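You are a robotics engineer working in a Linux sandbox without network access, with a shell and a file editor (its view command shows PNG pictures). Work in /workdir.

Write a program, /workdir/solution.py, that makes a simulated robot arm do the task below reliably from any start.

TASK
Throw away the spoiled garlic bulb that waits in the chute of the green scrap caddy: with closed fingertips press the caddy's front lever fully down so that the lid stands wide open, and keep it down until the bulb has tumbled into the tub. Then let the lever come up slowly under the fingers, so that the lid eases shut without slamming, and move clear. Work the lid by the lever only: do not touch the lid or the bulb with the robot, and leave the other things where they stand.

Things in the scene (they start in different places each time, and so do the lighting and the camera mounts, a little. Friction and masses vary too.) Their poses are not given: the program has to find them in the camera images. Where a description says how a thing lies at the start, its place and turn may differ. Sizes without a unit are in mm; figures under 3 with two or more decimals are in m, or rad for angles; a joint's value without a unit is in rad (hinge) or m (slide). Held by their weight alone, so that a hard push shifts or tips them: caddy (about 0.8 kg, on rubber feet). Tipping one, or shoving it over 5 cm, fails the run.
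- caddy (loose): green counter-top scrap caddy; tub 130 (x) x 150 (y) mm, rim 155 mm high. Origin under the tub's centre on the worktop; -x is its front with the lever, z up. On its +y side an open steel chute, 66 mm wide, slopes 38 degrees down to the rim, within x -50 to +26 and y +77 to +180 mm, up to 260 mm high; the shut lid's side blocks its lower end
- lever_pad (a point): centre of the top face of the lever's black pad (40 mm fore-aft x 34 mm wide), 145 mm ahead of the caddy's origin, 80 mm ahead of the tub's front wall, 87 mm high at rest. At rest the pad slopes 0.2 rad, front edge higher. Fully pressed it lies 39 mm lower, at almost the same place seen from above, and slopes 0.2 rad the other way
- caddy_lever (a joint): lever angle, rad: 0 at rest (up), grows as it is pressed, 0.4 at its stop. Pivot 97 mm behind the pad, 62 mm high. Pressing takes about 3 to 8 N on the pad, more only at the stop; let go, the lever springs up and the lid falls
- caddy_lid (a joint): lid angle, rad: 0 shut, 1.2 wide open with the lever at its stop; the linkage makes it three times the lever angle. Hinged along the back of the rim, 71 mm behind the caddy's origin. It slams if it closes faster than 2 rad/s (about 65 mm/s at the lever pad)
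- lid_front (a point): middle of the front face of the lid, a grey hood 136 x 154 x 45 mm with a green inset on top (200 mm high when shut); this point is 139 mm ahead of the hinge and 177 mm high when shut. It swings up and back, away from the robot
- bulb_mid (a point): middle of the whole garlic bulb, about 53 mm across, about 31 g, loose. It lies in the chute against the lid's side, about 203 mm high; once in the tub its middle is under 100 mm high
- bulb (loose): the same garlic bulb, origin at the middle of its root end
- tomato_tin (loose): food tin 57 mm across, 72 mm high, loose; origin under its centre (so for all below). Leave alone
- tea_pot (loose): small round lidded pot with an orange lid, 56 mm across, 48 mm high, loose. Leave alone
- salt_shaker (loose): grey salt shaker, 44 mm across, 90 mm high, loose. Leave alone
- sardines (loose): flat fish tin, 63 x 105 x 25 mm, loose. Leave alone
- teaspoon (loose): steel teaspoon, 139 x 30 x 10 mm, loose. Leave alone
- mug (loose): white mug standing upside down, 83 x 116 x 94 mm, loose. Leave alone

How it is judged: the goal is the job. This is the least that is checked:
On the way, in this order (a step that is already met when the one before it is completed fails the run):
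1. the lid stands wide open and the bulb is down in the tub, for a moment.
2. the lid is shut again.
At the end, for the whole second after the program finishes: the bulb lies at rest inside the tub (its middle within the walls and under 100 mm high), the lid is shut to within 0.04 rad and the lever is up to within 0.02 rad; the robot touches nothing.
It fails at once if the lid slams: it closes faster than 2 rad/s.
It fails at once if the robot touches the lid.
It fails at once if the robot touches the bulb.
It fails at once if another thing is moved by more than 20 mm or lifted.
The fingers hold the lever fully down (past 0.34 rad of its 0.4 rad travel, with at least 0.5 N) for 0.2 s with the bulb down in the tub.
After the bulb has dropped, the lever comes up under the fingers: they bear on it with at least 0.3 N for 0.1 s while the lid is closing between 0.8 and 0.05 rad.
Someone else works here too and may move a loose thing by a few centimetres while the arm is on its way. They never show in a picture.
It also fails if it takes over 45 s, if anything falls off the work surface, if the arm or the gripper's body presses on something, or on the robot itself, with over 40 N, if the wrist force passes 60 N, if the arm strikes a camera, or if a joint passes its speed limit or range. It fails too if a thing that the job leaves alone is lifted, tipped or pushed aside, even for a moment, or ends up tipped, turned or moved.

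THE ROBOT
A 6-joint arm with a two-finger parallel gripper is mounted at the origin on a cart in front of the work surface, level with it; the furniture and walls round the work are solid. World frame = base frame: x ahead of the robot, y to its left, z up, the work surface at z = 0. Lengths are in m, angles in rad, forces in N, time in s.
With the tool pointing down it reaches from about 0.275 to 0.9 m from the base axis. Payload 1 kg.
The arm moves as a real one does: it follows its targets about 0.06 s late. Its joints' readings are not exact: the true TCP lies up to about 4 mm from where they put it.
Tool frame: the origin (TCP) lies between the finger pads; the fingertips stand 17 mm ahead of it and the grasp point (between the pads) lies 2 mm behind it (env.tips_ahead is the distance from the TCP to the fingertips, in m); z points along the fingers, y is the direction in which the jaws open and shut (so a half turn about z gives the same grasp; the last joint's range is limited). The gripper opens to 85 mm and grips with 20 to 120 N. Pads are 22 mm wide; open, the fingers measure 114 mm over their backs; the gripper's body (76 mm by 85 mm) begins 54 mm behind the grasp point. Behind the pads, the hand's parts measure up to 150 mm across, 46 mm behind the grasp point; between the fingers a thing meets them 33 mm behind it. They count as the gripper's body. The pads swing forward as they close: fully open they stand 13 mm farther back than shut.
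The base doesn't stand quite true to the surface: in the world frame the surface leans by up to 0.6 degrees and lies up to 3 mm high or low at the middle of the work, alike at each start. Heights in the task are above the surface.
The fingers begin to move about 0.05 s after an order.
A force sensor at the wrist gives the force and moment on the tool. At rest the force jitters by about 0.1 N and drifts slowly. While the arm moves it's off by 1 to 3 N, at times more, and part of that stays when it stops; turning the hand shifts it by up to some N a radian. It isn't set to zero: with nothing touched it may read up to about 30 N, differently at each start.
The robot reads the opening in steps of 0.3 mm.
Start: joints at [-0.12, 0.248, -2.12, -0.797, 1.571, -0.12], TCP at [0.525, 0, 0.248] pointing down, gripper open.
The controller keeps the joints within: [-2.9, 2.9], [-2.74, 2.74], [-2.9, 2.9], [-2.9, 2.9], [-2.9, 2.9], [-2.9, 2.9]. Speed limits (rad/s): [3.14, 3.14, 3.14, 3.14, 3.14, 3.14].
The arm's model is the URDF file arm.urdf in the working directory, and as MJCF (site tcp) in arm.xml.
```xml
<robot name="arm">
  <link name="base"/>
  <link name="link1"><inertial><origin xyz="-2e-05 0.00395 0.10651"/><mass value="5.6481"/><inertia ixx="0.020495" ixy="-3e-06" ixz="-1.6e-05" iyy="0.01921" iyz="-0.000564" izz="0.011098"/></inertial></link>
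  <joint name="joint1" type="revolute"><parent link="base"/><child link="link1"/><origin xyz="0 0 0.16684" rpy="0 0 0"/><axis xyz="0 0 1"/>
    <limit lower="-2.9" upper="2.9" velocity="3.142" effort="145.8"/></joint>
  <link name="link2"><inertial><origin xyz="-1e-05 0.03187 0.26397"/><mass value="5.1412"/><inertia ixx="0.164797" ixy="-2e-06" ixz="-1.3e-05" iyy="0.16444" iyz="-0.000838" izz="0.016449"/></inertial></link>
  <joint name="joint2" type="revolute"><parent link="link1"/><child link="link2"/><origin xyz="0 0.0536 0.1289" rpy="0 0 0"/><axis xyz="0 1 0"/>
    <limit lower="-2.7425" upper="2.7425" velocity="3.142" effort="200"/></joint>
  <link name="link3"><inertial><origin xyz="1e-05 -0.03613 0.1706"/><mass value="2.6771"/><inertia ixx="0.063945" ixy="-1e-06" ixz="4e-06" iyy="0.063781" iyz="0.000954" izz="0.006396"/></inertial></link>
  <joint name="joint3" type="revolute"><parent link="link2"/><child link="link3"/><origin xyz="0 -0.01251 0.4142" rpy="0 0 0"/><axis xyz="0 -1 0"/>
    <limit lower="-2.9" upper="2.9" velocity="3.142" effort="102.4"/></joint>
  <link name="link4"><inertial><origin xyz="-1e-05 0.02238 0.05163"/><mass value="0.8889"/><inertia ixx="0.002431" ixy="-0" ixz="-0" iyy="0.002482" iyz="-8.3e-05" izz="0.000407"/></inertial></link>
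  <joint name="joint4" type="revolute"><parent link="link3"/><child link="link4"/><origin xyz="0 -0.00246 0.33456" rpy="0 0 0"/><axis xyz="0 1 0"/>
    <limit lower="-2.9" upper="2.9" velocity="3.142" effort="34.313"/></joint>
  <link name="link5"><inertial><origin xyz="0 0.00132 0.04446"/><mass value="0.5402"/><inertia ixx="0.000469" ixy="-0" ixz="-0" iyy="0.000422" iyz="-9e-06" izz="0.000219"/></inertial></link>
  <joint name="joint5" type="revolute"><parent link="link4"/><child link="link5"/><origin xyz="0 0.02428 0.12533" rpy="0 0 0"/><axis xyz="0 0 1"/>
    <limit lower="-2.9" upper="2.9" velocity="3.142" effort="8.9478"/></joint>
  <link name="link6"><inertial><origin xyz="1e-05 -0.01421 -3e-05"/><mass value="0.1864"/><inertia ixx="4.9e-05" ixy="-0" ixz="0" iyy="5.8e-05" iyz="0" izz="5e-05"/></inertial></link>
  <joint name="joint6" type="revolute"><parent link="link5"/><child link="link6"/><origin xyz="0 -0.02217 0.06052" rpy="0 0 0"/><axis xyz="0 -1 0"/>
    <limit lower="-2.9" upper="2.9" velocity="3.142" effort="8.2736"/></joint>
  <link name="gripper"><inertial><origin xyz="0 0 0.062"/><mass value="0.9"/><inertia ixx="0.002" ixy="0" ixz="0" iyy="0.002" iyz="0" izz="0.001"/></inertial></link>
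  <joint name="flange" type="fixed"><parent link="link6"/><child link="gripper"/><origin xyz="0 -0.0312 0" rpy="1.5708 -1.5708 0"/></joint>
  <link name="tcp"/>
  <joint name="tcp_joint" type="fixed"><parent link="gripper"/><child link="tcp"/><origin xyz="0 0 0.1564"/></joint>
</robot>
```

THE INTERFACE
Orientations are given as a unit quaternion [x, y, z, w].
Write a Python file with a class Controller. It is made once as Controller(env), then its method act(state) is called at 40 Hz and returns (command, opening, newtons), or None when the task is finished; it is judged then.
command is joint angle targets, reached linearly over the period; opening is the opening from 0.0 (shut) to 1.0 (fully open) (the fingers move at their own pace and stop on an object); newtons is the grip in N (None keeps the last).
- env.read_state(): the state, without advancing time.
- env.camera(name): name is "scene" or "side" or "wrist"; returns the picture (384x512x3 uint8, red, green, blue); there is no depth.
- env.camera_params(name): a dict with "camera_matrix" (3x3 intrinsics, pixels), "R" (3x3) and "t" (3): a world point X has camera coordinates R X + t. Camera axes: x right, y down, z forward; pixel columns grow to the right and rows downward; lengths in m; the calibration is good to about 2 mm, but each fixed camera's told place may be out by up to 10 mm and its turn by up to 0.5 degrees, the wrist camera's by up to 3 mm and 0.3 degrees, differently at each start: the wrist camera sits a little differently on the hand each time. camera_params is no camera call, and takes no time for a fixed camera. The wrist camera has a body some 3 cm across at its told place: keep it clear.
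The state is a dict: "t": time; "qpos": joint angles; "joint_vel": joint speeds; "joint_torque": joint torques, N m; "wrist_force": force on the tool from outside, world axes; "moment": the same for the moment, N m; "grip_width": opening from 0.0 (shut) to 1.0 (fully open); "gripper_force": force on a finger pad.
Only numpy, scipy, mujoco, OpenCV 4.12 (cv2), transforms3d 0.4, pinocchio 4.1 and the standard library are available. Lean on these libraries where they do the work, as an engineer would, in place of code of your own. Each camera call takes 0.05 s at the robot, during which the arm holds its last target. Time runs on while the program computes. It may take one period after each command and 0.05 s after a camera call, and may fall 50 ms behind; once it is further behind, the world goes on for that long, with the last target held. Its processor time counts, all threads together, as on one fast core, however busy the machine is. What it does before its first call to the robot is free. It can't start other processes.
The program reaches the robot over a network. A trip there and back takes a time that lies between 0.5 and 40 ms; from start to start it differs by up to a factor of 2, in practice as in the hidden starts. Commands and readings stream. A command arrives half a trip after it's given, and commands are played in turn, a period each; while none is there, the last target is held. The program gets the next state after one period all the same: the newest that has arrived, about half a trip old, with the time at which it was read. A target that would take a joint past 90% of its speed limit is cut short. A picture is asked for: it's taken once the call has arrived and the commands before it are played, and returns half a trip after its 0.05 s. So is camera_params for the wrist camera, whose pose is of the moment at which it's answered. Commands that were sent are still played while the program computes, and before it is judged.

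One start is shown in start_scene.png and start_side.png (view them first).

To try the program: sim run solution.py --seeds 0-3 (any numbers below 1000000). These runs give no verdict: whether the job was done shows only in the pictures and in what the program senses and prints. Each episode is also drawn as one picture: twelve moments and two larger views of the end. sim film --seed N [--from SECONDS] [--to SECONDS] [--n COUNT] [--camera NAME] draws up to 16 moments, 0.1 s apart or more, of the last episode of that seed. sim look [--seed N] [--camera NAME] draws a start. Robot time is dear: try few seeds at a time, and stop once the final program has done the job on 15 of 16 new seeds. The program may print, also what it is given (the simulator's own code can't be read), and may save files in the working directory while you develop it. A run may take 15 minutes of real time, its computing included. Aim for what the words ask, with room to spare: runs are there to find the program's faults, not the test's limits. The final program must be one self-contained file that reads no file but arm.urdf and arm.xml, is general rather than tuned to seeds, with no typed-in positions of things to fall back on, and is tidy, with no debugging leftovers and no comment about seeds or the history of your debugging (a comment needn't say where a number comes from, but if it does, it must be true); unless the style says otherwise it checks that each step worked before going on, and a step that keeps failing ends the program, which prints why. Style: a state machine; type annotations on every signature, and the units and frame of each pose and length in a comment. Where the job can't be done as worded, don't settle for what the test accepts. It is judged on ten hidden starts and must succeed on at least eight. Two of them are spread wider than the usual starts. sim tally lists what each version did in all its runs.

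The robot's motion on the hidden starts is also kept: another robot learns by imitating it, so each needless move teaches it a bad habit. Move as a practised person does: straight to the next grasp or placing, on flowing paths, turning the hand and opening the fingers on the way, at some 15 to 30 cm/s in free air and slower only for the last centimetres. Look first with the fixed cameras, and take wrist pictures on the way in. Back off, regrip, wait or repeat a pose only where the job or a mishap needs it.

View /workdir/start_scene.png

View /workdir/start_side.png

```bash
cd /workdir; ls -la; cat arm.xml; sim --help; nproc; python -V
```

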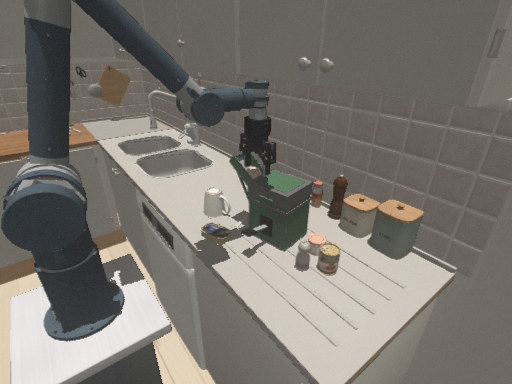

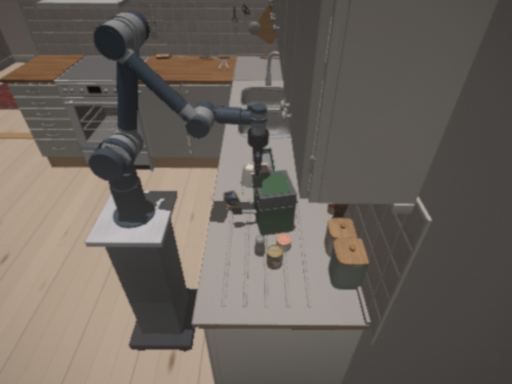

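```text
total 504
drwxr-xr-x  3 agent agent   4096 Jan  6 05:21 .
drwxr-xr-x 23 root  root    4096 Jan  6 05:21 ..
-rw-r--r--  1 agent agent   3038 Jan  1  1970 arm.urdf
-rw-r--r--  1 agent agent   2079 Jan  1  1970 arm.xml
drwxr-xr-x  2 agent agent   4096 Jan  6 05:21 pics
-rw-r--r--  1 agent agent 305228 Jan  1  1970 start_scene.png
-rw-r--r--  1 agent agent 187635 Jan  1  1970 start_side.png
<mujoco model="arm">
  <compiler angle="radian" eulerseq="XYZ"/>
  <worldbody>
    <body name="link1" pos="0 0 0.16684" euler="0 0 0">
      <joint name="joint1" axis="0 0 1" range="-2.9 2.9" armature="2.01"/>
      <inertial pos="-2e-05 0.00395 0.10651" mass="5.6481" fullinertia="0.020495 0.01921 0.011098 -3e-06 -1.6e-05 -0.000564"/>
      <body name="link2" pos="0 0.0536 0.1289" euler="0 0 0">
        <joint name="joint2" axis="0 1 0" range="-2.7425 2.7425" armature="3.22"/>
        <inertial pos="-1e-05 0.03187 0.26397" mass="5.1412" fullinertia="0.164797 0.16444 0.016449 -2e-06 -1.3e-05 -0.000838"/>
        <body name="link3" pos="0 -0.01251 0.4142" euler="0 0 0">
          <joint name="joint3" axis="0 -1 0" range="-2.9 2.9" armature="1.08"/>
          <inertial pos="1e-05 -0.03613 0.1706" mass="2.6771" fullinertia="0.063945 0.063781 0.006396 -1e-06 4e-06 0.000954"/>
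          <body name="link4" pos="0 -0.00246 0.33456" euler="0 0 0">
            <joint name="joint4" axis="0 1 0" range="-2.9 2.9" armature="0.202"/>
            <inertial pos="-1e-05 0.02238 0.05163" mass="0.8889" fullinertia="0.002431 0.002482 0.000407 -0 -0 -8.3e-05"/>
            <body name="link5" pos="0 0.02428 0.12533" euler="0 0 0">
              <joint name="joint5" axis="0 0 1" range="-2.9 2.9" armature="0.0332"/>
              <inertial pos="0 0.00132 0.04446" mass="0.5402" fullinertia="0.000469 0.000422 0.000219 -0 -0 -9e-06"/>
              <body name="link6" pos="0 -0.02217 0.06052" euler="0 0 0">
                <joint name="joint6" axis="0 -1 0" range="-2.9 2.9" armature="0.0186"/>
                <inertial pos="1e-05 -0.01421 -3e-05" mass="0.1864" fullinertia="4.9e-05 5.8e-05 5e-05 -0 0 0"/>
                <body name="gripper" pos="0 -0.0312 0" euler="1.5708 -1.5708 0">
                  <inertial pos="0 0 0.062" mass="0.9" diaginertia="0.002 0.002 0.001"/>
                  <site name="tcp" pos="0 0 0.1564"/>
                </body>
              </body>
            </body>
          </body>
        </body>
      </body>
    </body>
  </worldbody>
</mujoco>usage: sim [-h] {run,look,film,tally} ...

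positional arguments:
  {run,look,film,tally}

options:
  -h, --help            show this help message and exit
4
Python 3.13.15
```

```bash
cd /workdir; for c in run look film tally; do sim $c --help; done; sim look --seed 1 --camera wrist; sim look --seed 1; ls pics
```

```text
usage: sim run [-h] [--seeds SEEDS] [--film] program

positional arguments:
  program

options:
  -h, --help     show this help message and exit
  --seeds SEEDS
  --film
usage: sim look [-h] [--seed SEED] [--camera CAMERA]

options:
  -h, --help       show this help message and exit
  --seed SEED
  --camera CAMERA
usage: sim film [-h] [--seed SEED] [--from START] [--to STOP] [--n N]
                [--camera CAMERA]

options:
  -h, --help       show this help message and exit
  --seed SEED
  --from START
  --to STOP
  --n N
  --camera CAMERA
usage: sim tally [-h] [program]

positional arguments:
  program

options:
  -h, --help  show this help message and exit
picture: /workdir/pics/look_1.png
picture: /workdir/pics/look_2.png
look_1.png
look_2.png
```

View /workdir/pics/look_1.png

View /workdir/pics/look_2.png

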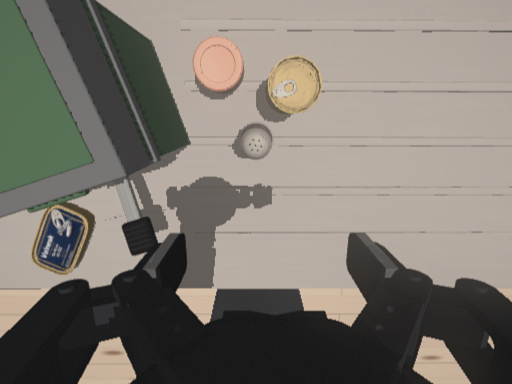

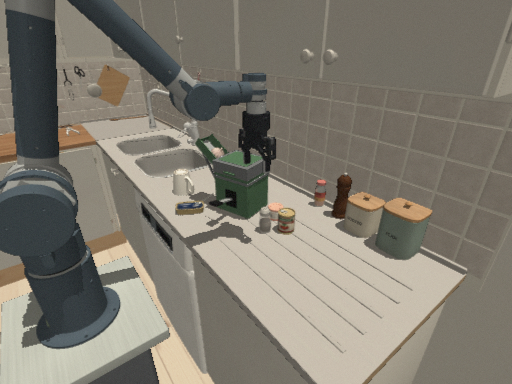

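```bash
cd /workdir; mkdir -p dev data; cat > dev/grab.py <<'E'
import numpy as np, pickle, os, time
class Controller:
    def __init__(s, env):
        s.env=env
    def act(s, st):
        d={'st':st}
        for c in ('scene','side','wrist'):
            d[c]=s.env.camera(c); d[c+'_p']=s.env.camera_params(c)
        n=len(os.listdir('data'))
        pickle.dump(d,open(f'data/start_{n:02d}.pkl','wb'))
        np.set_printoptions(precision=4,suppress=True)
        if n==0:
            print(st, s.env.tips_ahead, [a for a in dir(s.env) if a[0]!='_'])
            for c in ('scene','side','wrist'): print(c,d[c+'_p'])
        for c in ('scene','side','wrist'): p=d[c+'_p']; print(n,c,-np.array(p['R']).T@np.array(p['t']))
        print(s.env.read_state()['t'])
        return None
E
sim run dev/grab.py --seeds 0-9; ls data pics
```

```text
seed 0: ran (1.52 s)
  peaks (forces smoothed over 0.04 s; joint_speed as a share of its limit): {'wrist_N': 0.06, 'joint_speed': 0.0}
  printed:
    2 scene [ 0.0296 -0.6517  0.5536]
    2 side [ 0.5129 -1.011   0.9461]
    2 wrist [0.5873 0.0079 0.3676]
    0.2083
seed 1: ran (1.5 s)
  peaks (forces smoothed over 0.04 s; joint_speed as a share of its limit): {'wrist_N': 0.06, 'joint_speed': 0.0}
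  printed:
    {'t': 0.0, 'qpos': array([-0.12  ,  0.2476, -2.1268, -0.7908,  1.5709, -0.1201]), 'joint_vel': array([-0.0011,  0.0006, -0.0012,  0.0004,  0.0005,  0.0014]), 'joint_torque': array([ -0.2297, -27.4366,  11.9089,  -3.4697,   0.0257,   0.0342]), 'wrist_force': array([ 0.6144, -4.3067, -1.903 ]), 'moment': array([ 0.0001,  0.0365, -0.0604]), 'gripper_force': 0.0, 'grip_width': 0.9982435597189694} 0.017 ['Unreachable', 'camera', 'camera_params', 'read_state', 'tips_ahead']
    scene {'camera_matrix': array([[289.2554,   0.    , 255.7409],
           [  0.    , 289.2554, 193.3276],
           [  0.    ,   0.    ,   1.    ]]), 'R': array([[ 0.7975, -0.6032, -0.0112],
           [-0.2787, -0.3519, -0.8936],
           [ 0.5351,  0.7158, -0.4487]]), 't': array([-0.413 ,  0.2845,  0.675 ])}
    side {'camera_matrix': array([[328.8711,   0.    , 255.886 ],
           [  0.    , 328.8711, 188.3247],
           [  0.    ,   0.    ,   1.    ]]), 'R': array([[ 0.9999, -0.0004, -0.0146],
           [-0.0115, -0.6425, -0.7662],
           [-0.0091,  0.7663, -0.6424]]), 't': array([-0.5168,  0.1024,  1.3991])}
    wrist {'camera_matrix': array([[267.3424,   0.    , 256.4785],
           [  0.    , 267.3424, 190.0203],
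           [  0.    ,   0.    ,   1.    ]]), 'R': array([[-0.0003, -1.    , -0.0015],
           [-0.9625, -0.0001,  0.2712],
           [-0.2712,  0.0015, -0.9625]]), 't': array([0.0086, 0.4656, 0.5131])}
    0 scene [ 0.0475 -0.6322  0.5525]
    0 side [ 0.5307 -1.0066  0.9697]
    0 wrist [0.5873 0.0079 0.3676]
    0.2
seed 2: ran (1.52 s)
  peaks (forces smoothed over 0.04 s; joint_speed as a share of its limit): {'wrist_N': 0.06, 'joint_speed': 0.0}
  printed:
    1 scene [ 0.0237 -0.6489  0.5583]
    1 side [ 0.5368 -1.0091  0.9655]
    1 wrist [0.5873 0.0079 0.3676]
    0.2167
seed 3: ran (1.53 s)
  peaks (forces smoothed over 0.04 s; joint_speed as a share of its limit): {'wrist_N': 0.06, 'joint_speed': 0.0}
  printed:
    3 scene [ 0.0345 -0.6363  0.5629]
    3 side [ 0.5125 -1.0098  0.963 ]
    3 wrist [0.5875 0.0075 0.3681]
    0.225
seed 4: ran (1.51 s)
  peaks (forces smoothed over 0.04 s; joint_speed as a share of its limit): {'wrist_N': 0.06, 'joint_speed': 0.0}
  printed:
    4 scene [ 0.0407 -0.6268  0.5778]
    4 side [ 0.5195 -1.0067  0.9704]
    4 wrist [0.5873 0.0079 0.3676]
    0.2
seed 5: ran (1.5 s)
  peaks (forces smoothed over 0.04 s; joint_speed as a share of its limit): {'wrist_N': 0.06, 'joint_speed': 0.0}
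  printed:
    5 scene [ 0.0384 -0.6216  0.5534]
    5 side [ 0.5394 -1.017   0.9577]
    5 wrist [0.5873 0.0079 0.3676]
    0.1917
seed 6: ran (1.5 s)
  peaks (forces smoothed over 0.04 s; joint_speed as a share of its limit): {'wrist_N': 0.06, 'joint_speed': 0.0}
  printed:
    6 scene [ 0.0484 -0.6207  0.5786]
    6 side [ 0.5142 -1.0125  0.9734]
    6 wrist [0.5873 0.0079 0.3676]
    0.1917
seed 7: ran (1.52 s)
  peaks (forces smoothed over 0.04 s; joint_speed as a share of its limit): {'wrist_N': 0.06, 'joint_speed': 0.0}
  printed:
    7 scene [ 0.0146 -0.6417  0.5482]
    7 side [ 0.5137 -1.0277  0.9427]
    7 wrist [0.5873 0.0079 0.3676]
    0.2083
seed 8: ran (1.5 s)
  peaks (forces smoothed over 0.04 s; joint_speed as a share of its limit): {'wrist_N': 0.06, 'joint_speed': 0.0}
  printed:
    8 scene [ 0.0171 -0.63    0.5713]
    8 side [ 0.5403 -1.0052  0.9658]
    8 wrist [0.5873 0.0079 0.3676]
    0.2
seed 9: ran (1.49 s)
  peaks (forces smoothed over 0.04 s; joint_speed as a share of its limit): {'wrist_N': 0.04, 'joint_speed': 0.0}
  printed:
    9 scene [ 0.0237 -0.6174  0.5526]
    9 side [ 0.5309 -1.0294  0.9515]
    9 wrist [0.5874 0.0079 0.3677]
    0.1917
10 run
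data:
start_00.pkl
start_01.pkl
start_02.pkl
start_03.pkl
start_04.pkl
start_05.pkl
start_06.pkl
start_07.pkl
start_08.pkl
start_09.pkl

pics:
look_1.png
look_2.png
```

```bash
cd /workdir; cat > dev/sheet.py <<'E'
import pickle,cv2,numpy as np,glob
D=[pickle.load(open(f,'rb')) for f in sorted(glob.glob('data/start_*.pkl'))]
def sheet(ims,n):
    while len(ims)%n: ims.append(ims[0]*0)
    return np.vstack([np.hstack(ims[i:i+n]) for i in range(0,len(ims),n)])[:,:,::-1]
cv2.imwrite('pics/w.png',sheet([d['wrist'] for d in D],4))
cv2.imwrite('pics/s.png',sheet([cv2.resize(d['scene'][110:300,150:400],None,fx=2,fy=2,interpolation=cv2.INTER_CUBIC) for d in D],4))
cv2.imwrite('pics/d.png',sheet([cv2.resize(d['side'][110:290,180:360],None,fx=2.7,fy=2.7,interpolation=cv2.INTER_CUBIC) for d in D],4))
E
python dev/sheet.py
```

View /workdir/pics/w.png

View /workdir/pics/s.png

View /workdir/pics/d.png

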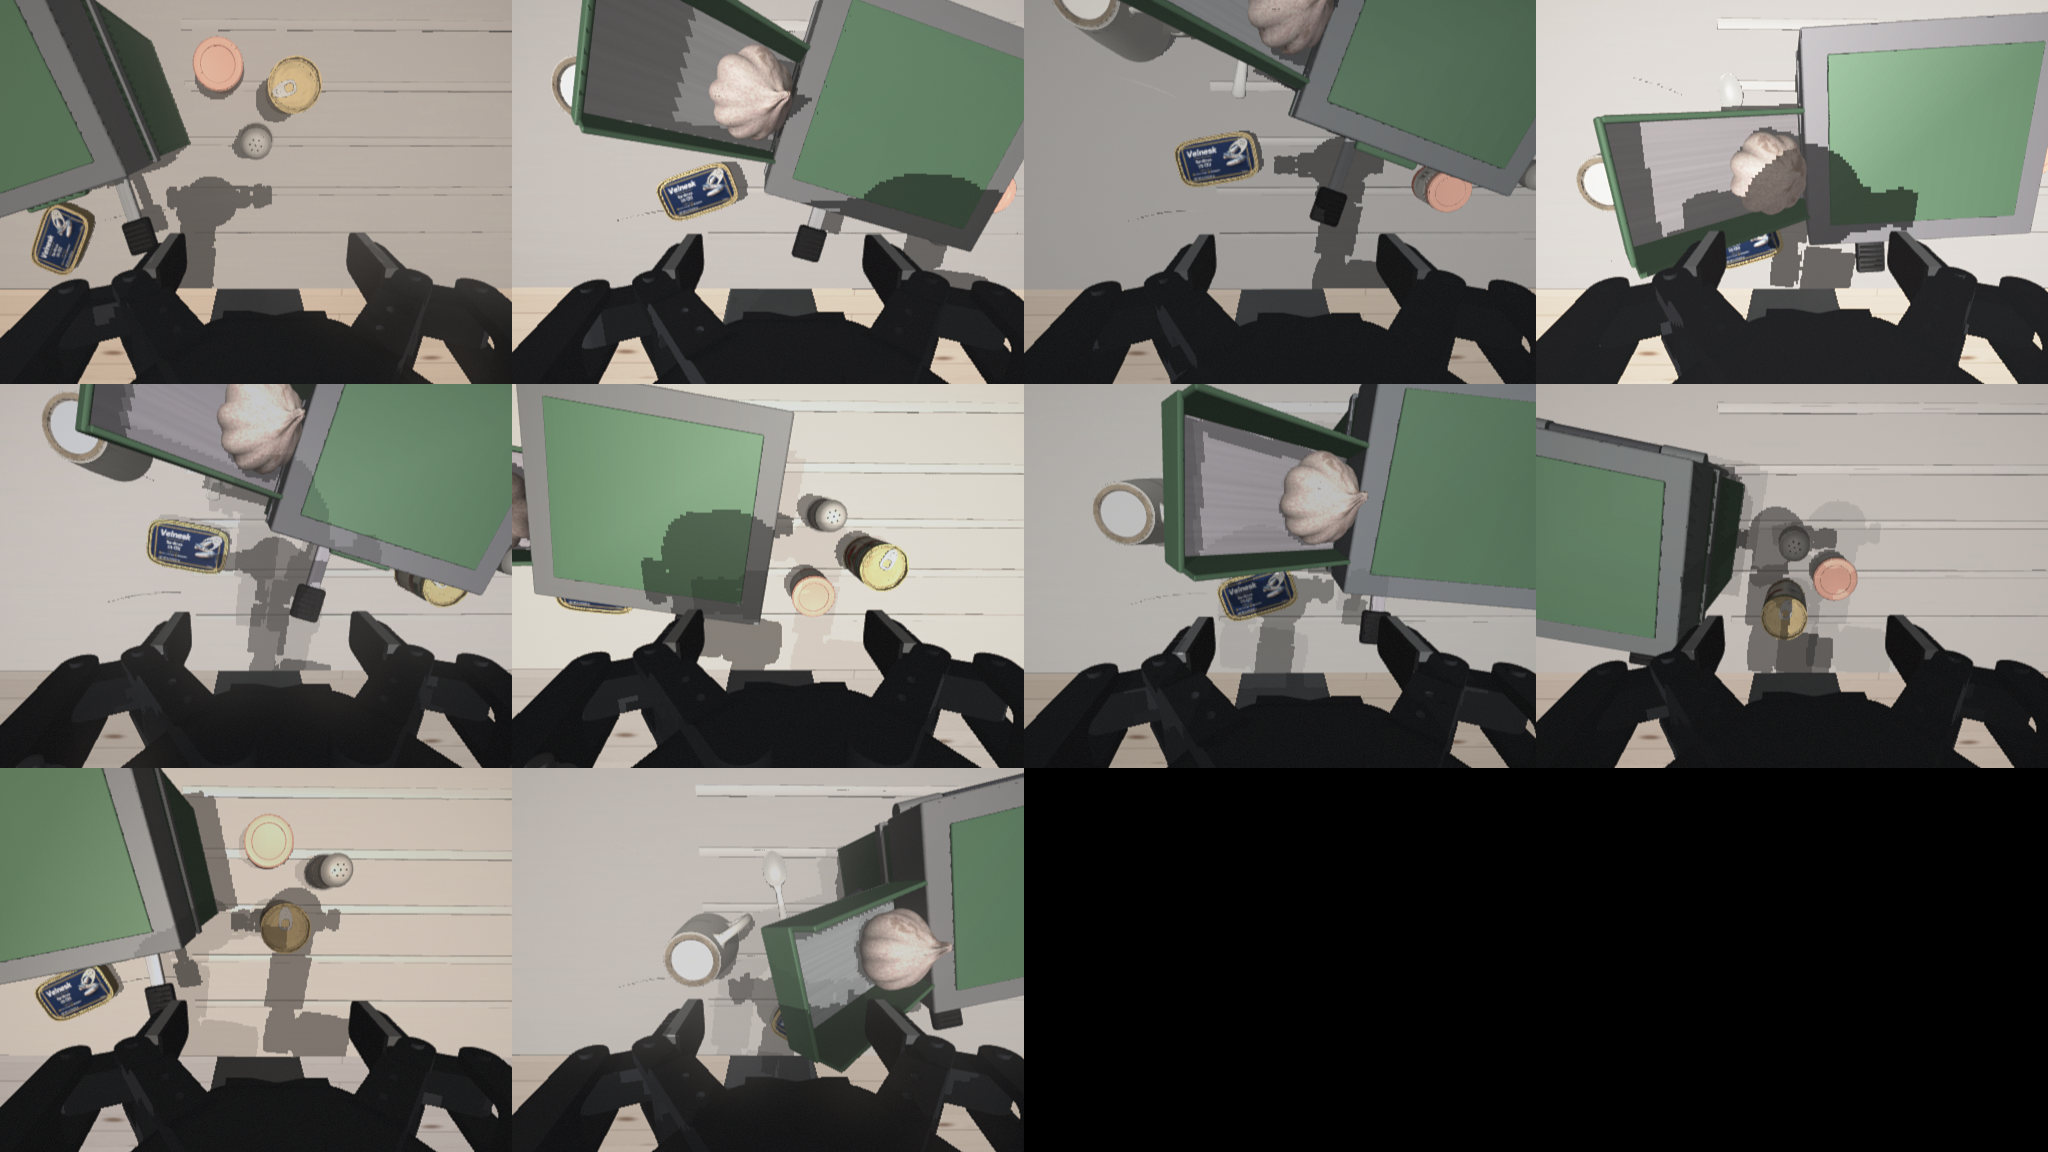

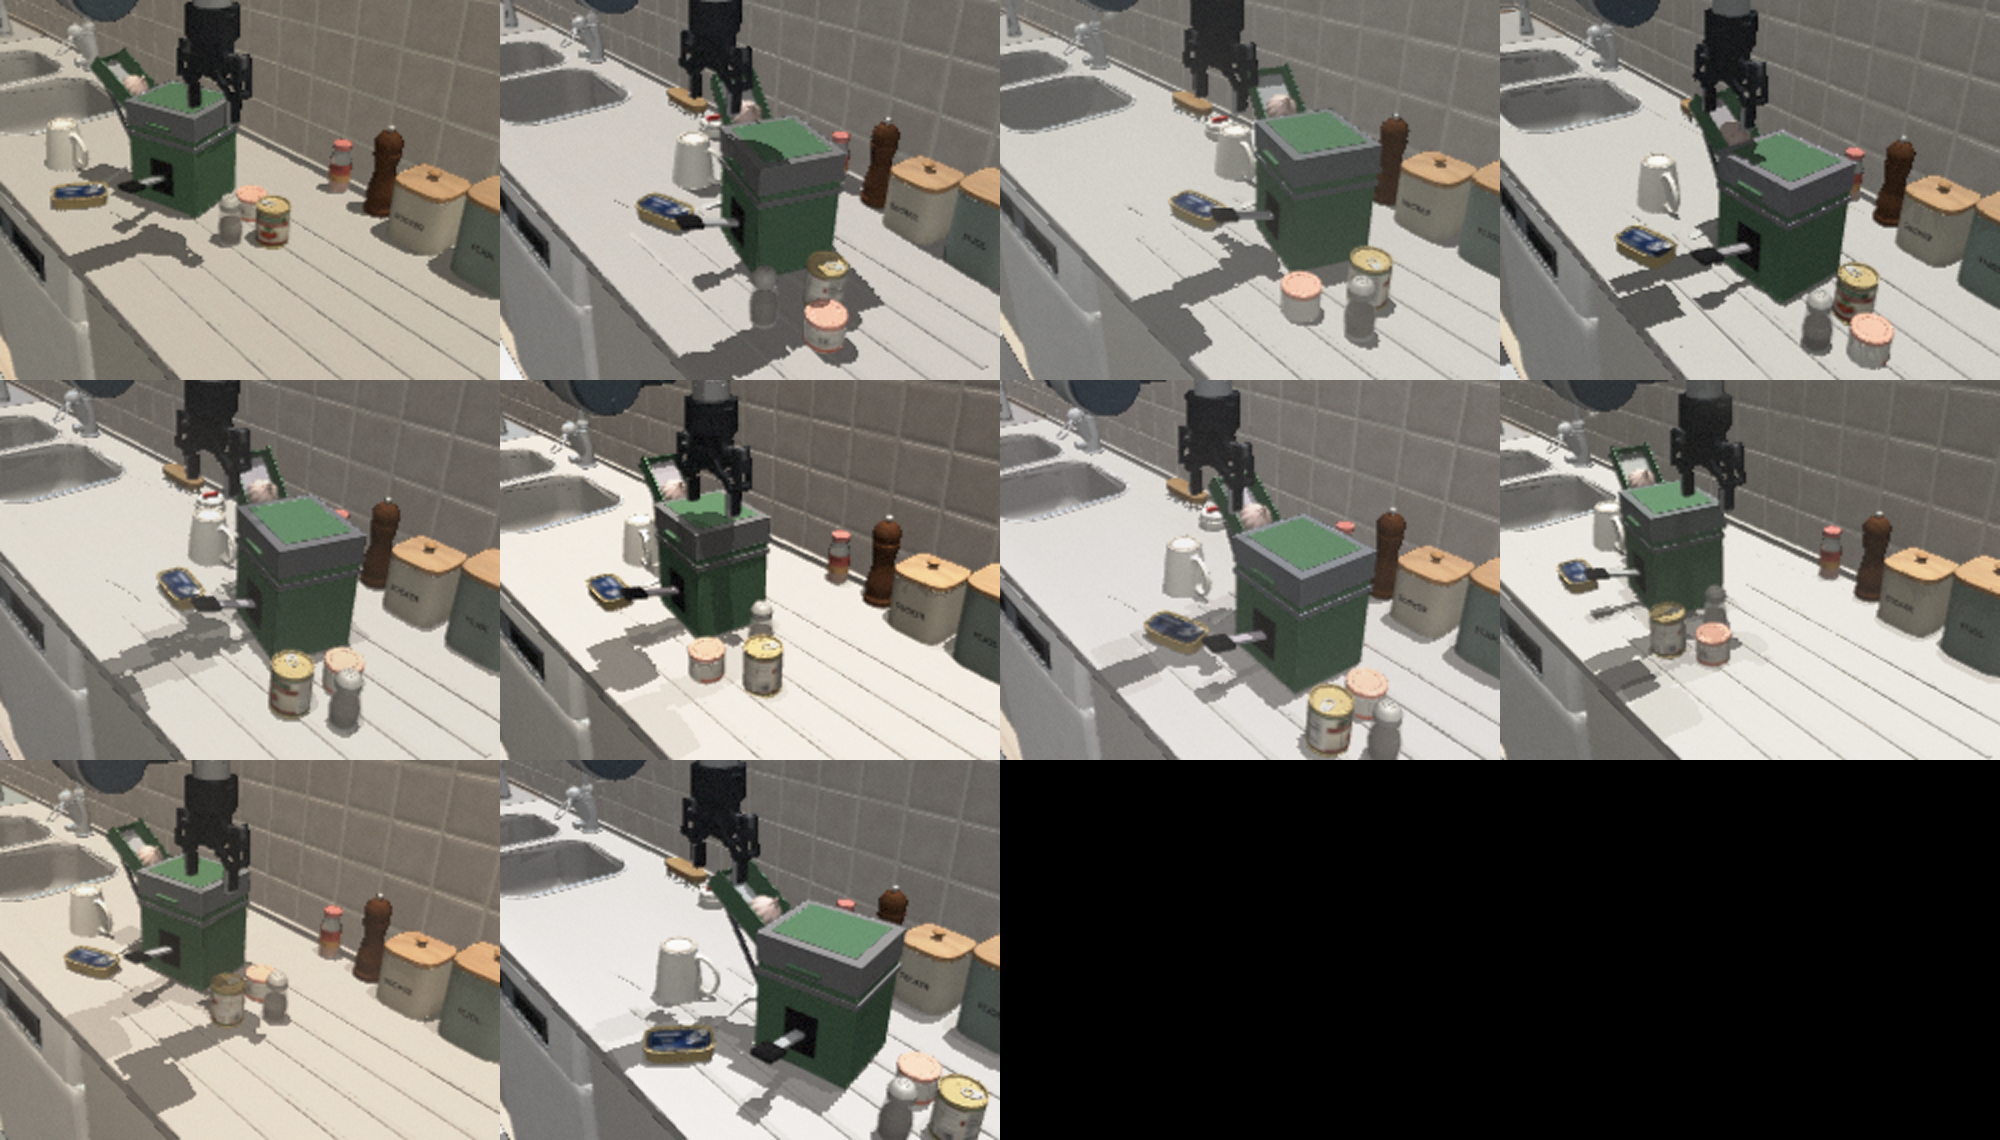

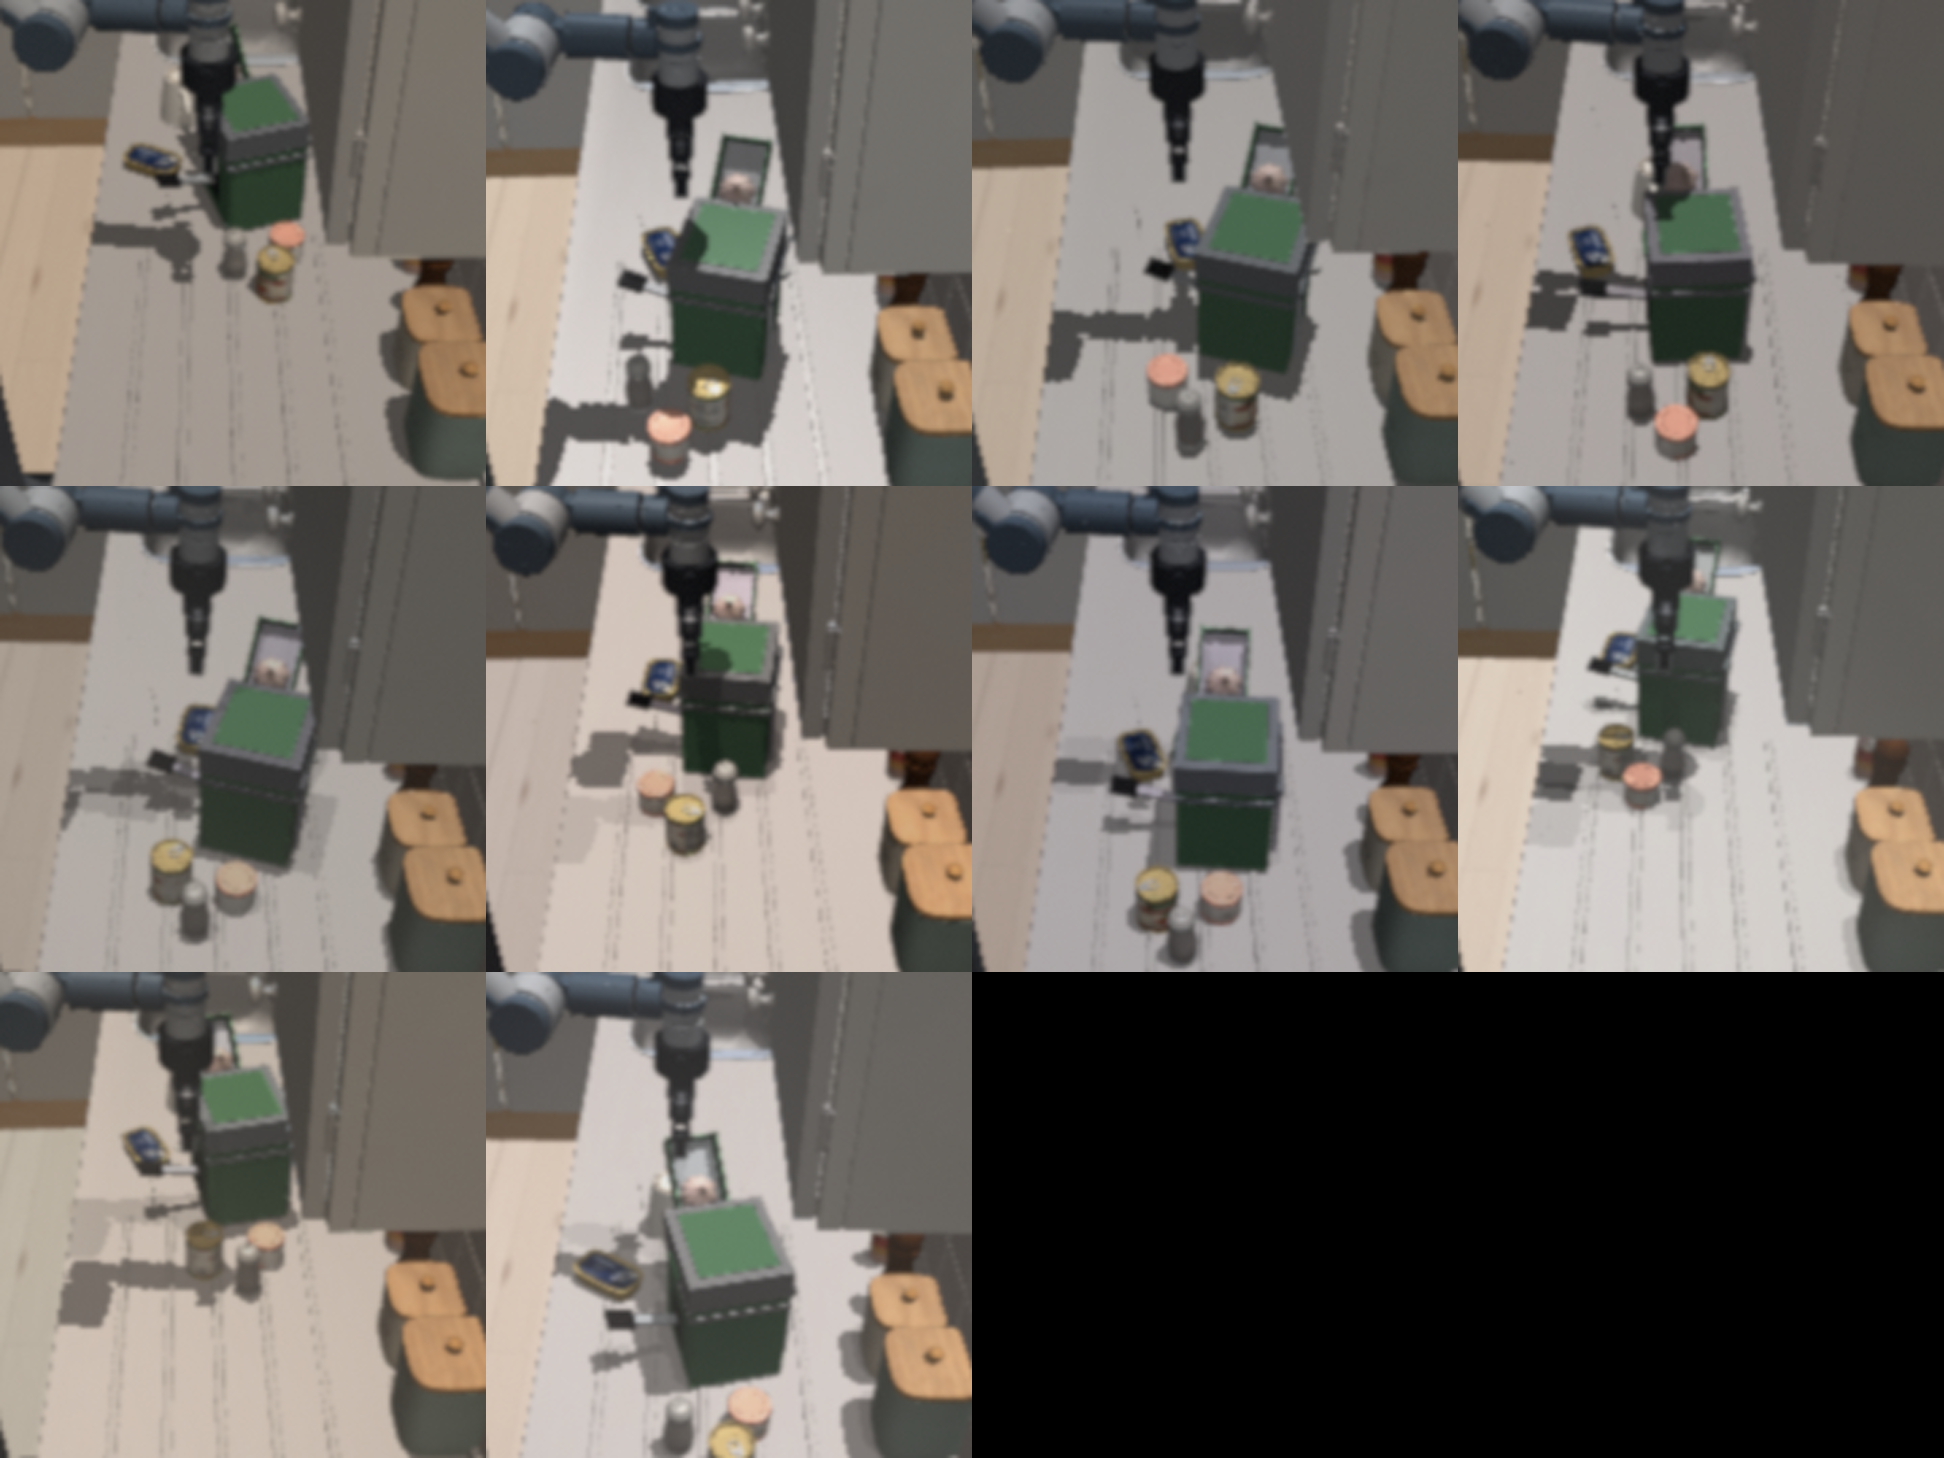

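```bash
cd /workdir; cat > dev/meas.py <<'E'
import pickle,cv2,numpy as np,glob
np.set_printoptions(precision=4,suppress=True)
D=[pickle.load(open(f,'rb')) for f in sorted(glob.glob('data/start_*.pkl'))]
def green(im):
    f=im.astype(np.float32); return (f[...,1]-np.maximum(f[...,0],f[...,2]))/(f[...,1]+8)
def sheet(ims,n):
    while len(ims)%n: ims.append(ims[0]*0)
    return np.vstack([np.hstack(ims[i:i+n]) for i in range(0,len(ims),n)])
def bp(p,uv,z):
    R,t,K=p['R'],p['t'],p['camera_matrix']; c=-R.T@t
    d=(R.T@np.linalg.inv(K)@np.c_[uv,np.ones(len(uv))].T).T
    return c+d*((z-c[2])/d[:,2])[:,None]
for i in (3,5):
    d=D[i]; m=(green(d['wrist'])>.12).astype(np.uint8)
    cs,_=cv2.findContours(m,0,1); c=max(cs,key=cv2.contourArea)
    P=bp(d['wrist_p'],c[:,0].astype(float),.2)
    print(cv2.minAreaRect((P[:,:2]*1000).astype(np.float32)))
    print(d['wrist_p']['camera_matrix'])
ims=[]
for d in D[:2]+D[5:7]+D[8:9]:
    ims+=[np.clip(green(d[c])*500+60,0,255).astype(np.uint8) for c in('scene','side','wrist')]
cv2.imwrite('pics/g.png',sheet(ims,3))
E
python dev/meas.py
```

View /workdir/pics/g.png

```text
((571.94482421875, -76.77759552001953), (105.2879409790039, 123.20773315429688), 3.1503045558929443)
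[[267.3424   0.     256.4785]
 [  0.     267.3424 190.0203]
 [  0.       0.       1.    ]]
((580.4118041992188, 79.88507080078125), (123.23887634277344, 104.8917236328125), 80.95380401611328)
[[267.3424   0.     256.4785]
 [  0.     267.3424 190.0203]
 [  0.       0.       1.    ]]
```

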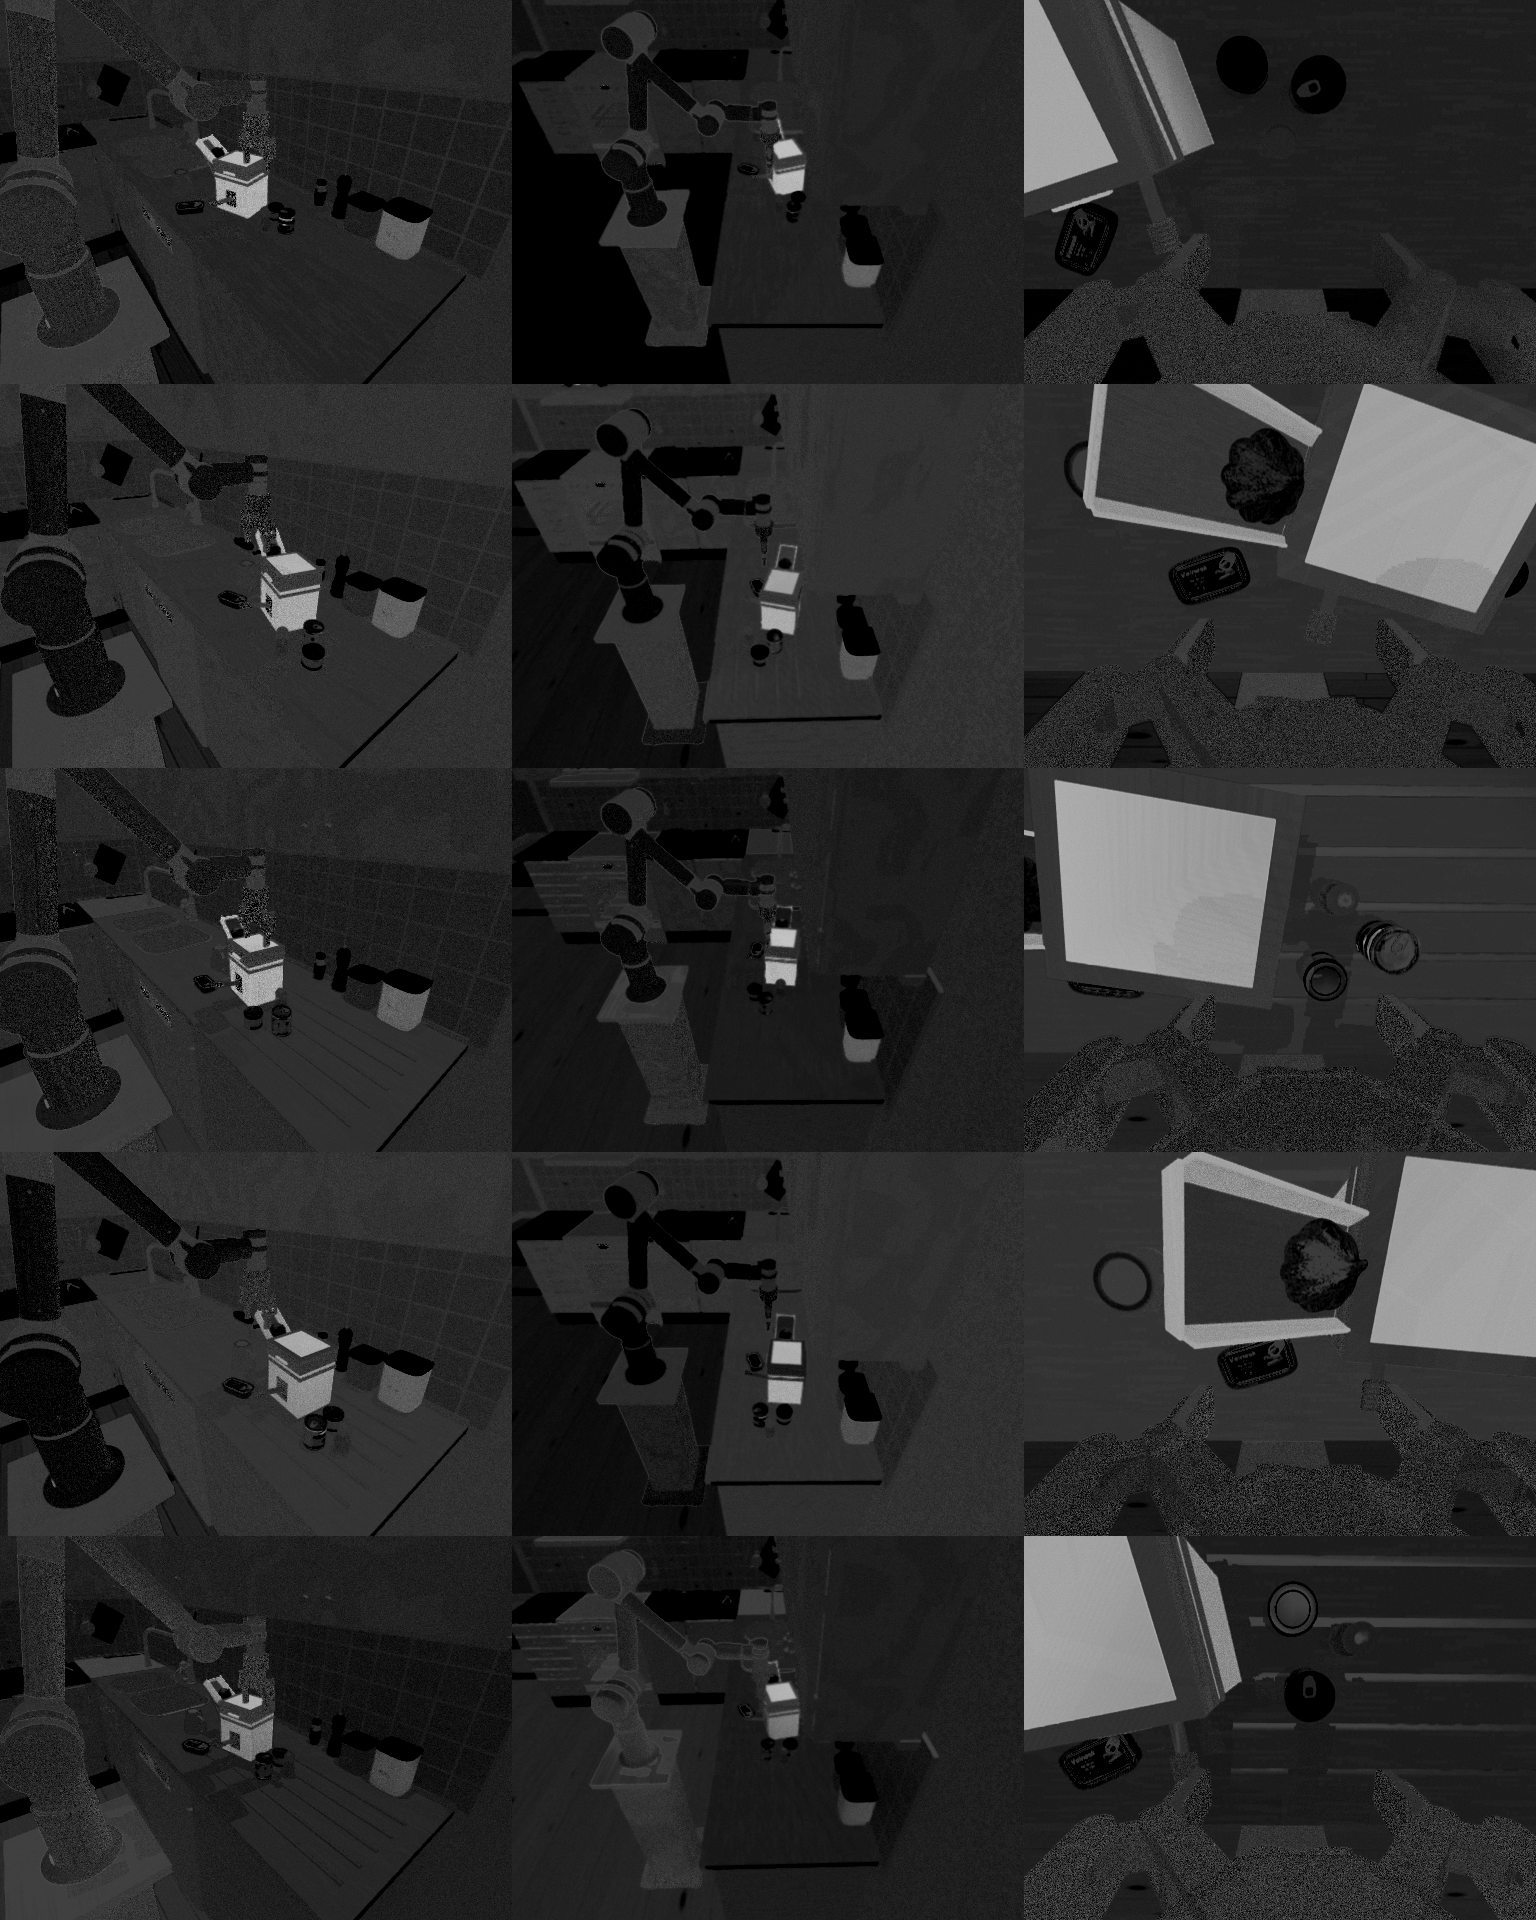

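```bash
cd /workdir; cat > dev/vis0.py <<'E'
import numpy as np, cv2
from scipy.optimize import least_squares
from scipy.ndimage import map_coordinates
def green(im):
    f=cv2.GaussianBlur(im,(3,3),0.7).astype(np.float32); return (f[...,1]-np.maximum(f[...,0],f[...,2]))/(f[...,1]+8)
def place(pose,P):
    pose=np.asarray(pose); c,s=np.cos(pose[...,2:3]),np.sin(pose[...,2:3])
    x=pose[...,0:1]+c*P[:,0]-s*P[:,1]; y=pose[...,1:2]+s*P[:,0]+c*P[:,1]
    return np.stack([x,y,np.broadcast_to(P[:,2],x.shape)],-1)
def proj(p,X):
    h=(X@p['R'].T+p['t'])@p['camera_matrix'].T; return h[...,:2]/h[...,2:]
def ring(a,b,z,n=6):
    u=np.linspace(-.8,.8,n); o=np.ones(n)
    return np.vstack([np.c_[a*o,b*u,z*o],np.c_[-a*o,b*u,z*o],np.c_[a*u,b*o,z*o],np.c_[a*u,-b*o,z*o]])
def fit(views):
    G=[(green(im)>.11).astype(np.uint8) for im,p in views]
    grid=np.stack(np.meshgrid(np.arange(.45,.75,.01),np.arange(-.3,.3,.01),np.arange(-.7,.71,.1)),-1).reshape(-1,3)
    sc=0
    for g,(im,p) in zip(G,views):
        for P,w in((ring(.044,.053,.201,3),1),(ring(.06,.069,.201,3),-1)):
            uv=proj(p,place(grid,P)).round().astype(int)
            ok=(uv[...,0]>=0)&(uv[...,0]<512)&(uv[...,1]>=0)&(uv[...,1]<384)
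            sc=sc+w*(g[uv[...,1].clip(0,383),uv[...,0].clip(0,511)]*ok).sum(1)
    x=grid[sc.argmax()]
    S=[cv2.distanceTransform(1-g,2,5)-cv2.distanceTransform(g,2,5) for g in G]
    E=ring(.052,.061,.201,10)
    def res(x):
        r=[]
        for s,(im,p) in zip(S,views):
            uv=proj(p,place(x,E)); r.append(map_coordinates(s,uv.T[::-1],order=1,cval=0))
        return np.concatenate(r)
    return least_squares(res,x,loss='cauchy',f_scale=2,x_scale=[.01,.01,.1],diff_step=None).x
E
cat > dev/t0.py <<'E'
import sys,pickle,glob; sys.path.insert(0,'dev'); from vis0 import *
np.set_printoptions(precision=4,suppress=True)
for f in sorted(glob.glob('data/start_*.pkl')):
    d=pickle.load(open(f,'rb')); V=[(d[c],d[c+'_p']) for c in('scene','side','wrist')]
    x=fit(V); c,s=np.cos(x[2]),np.sin(x[2]); r=np.array([.525,0])-x[:2]
    print(x,fit(V[:1])-x,fit(V[1:2])-x,'hand',np.array([c*r[0]+s*r[1],-s*r[0]+c*r[1]]))
import mujoco
m=mujoco.MjModel.from_xml_path('arm.xml');D=mujoco.MjData(m);D.qpos[:]=d['st']['qpos'];mujoco.mj_kinematics(m,D)
R=D.site_xmat[0].reshape(3,3);print(D.site_xpos,R,R.T@(-d['wrist_p']['R'].T@d['wrist_p']['t']-D.site_xpos[0]))
E
python dev/t0.py
```

```text
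Traceback (most recent call last):
  File "/workdir/dev/t0.py", line 5, in <module>
    x=fit(V); c,s=np.cos(x[2]),np.sin(x[2]); r=np.array([.525,0])-x[:2]
  File "/workdir/dev/vis0.py", line 23, in fit
    sc=sc+w*(g[uv[...,1].clip(0,383),uv[...,0].clip(0,511)]*ok).sum(1)
          ~^~~~~~~~~~~~~~~~~~~~~~~~~~~~~~~~~~~~~~~~~~~~~~~~~~~~~~~~~~~
OverflowError: Python integer -1 out of bounds for uint64
```

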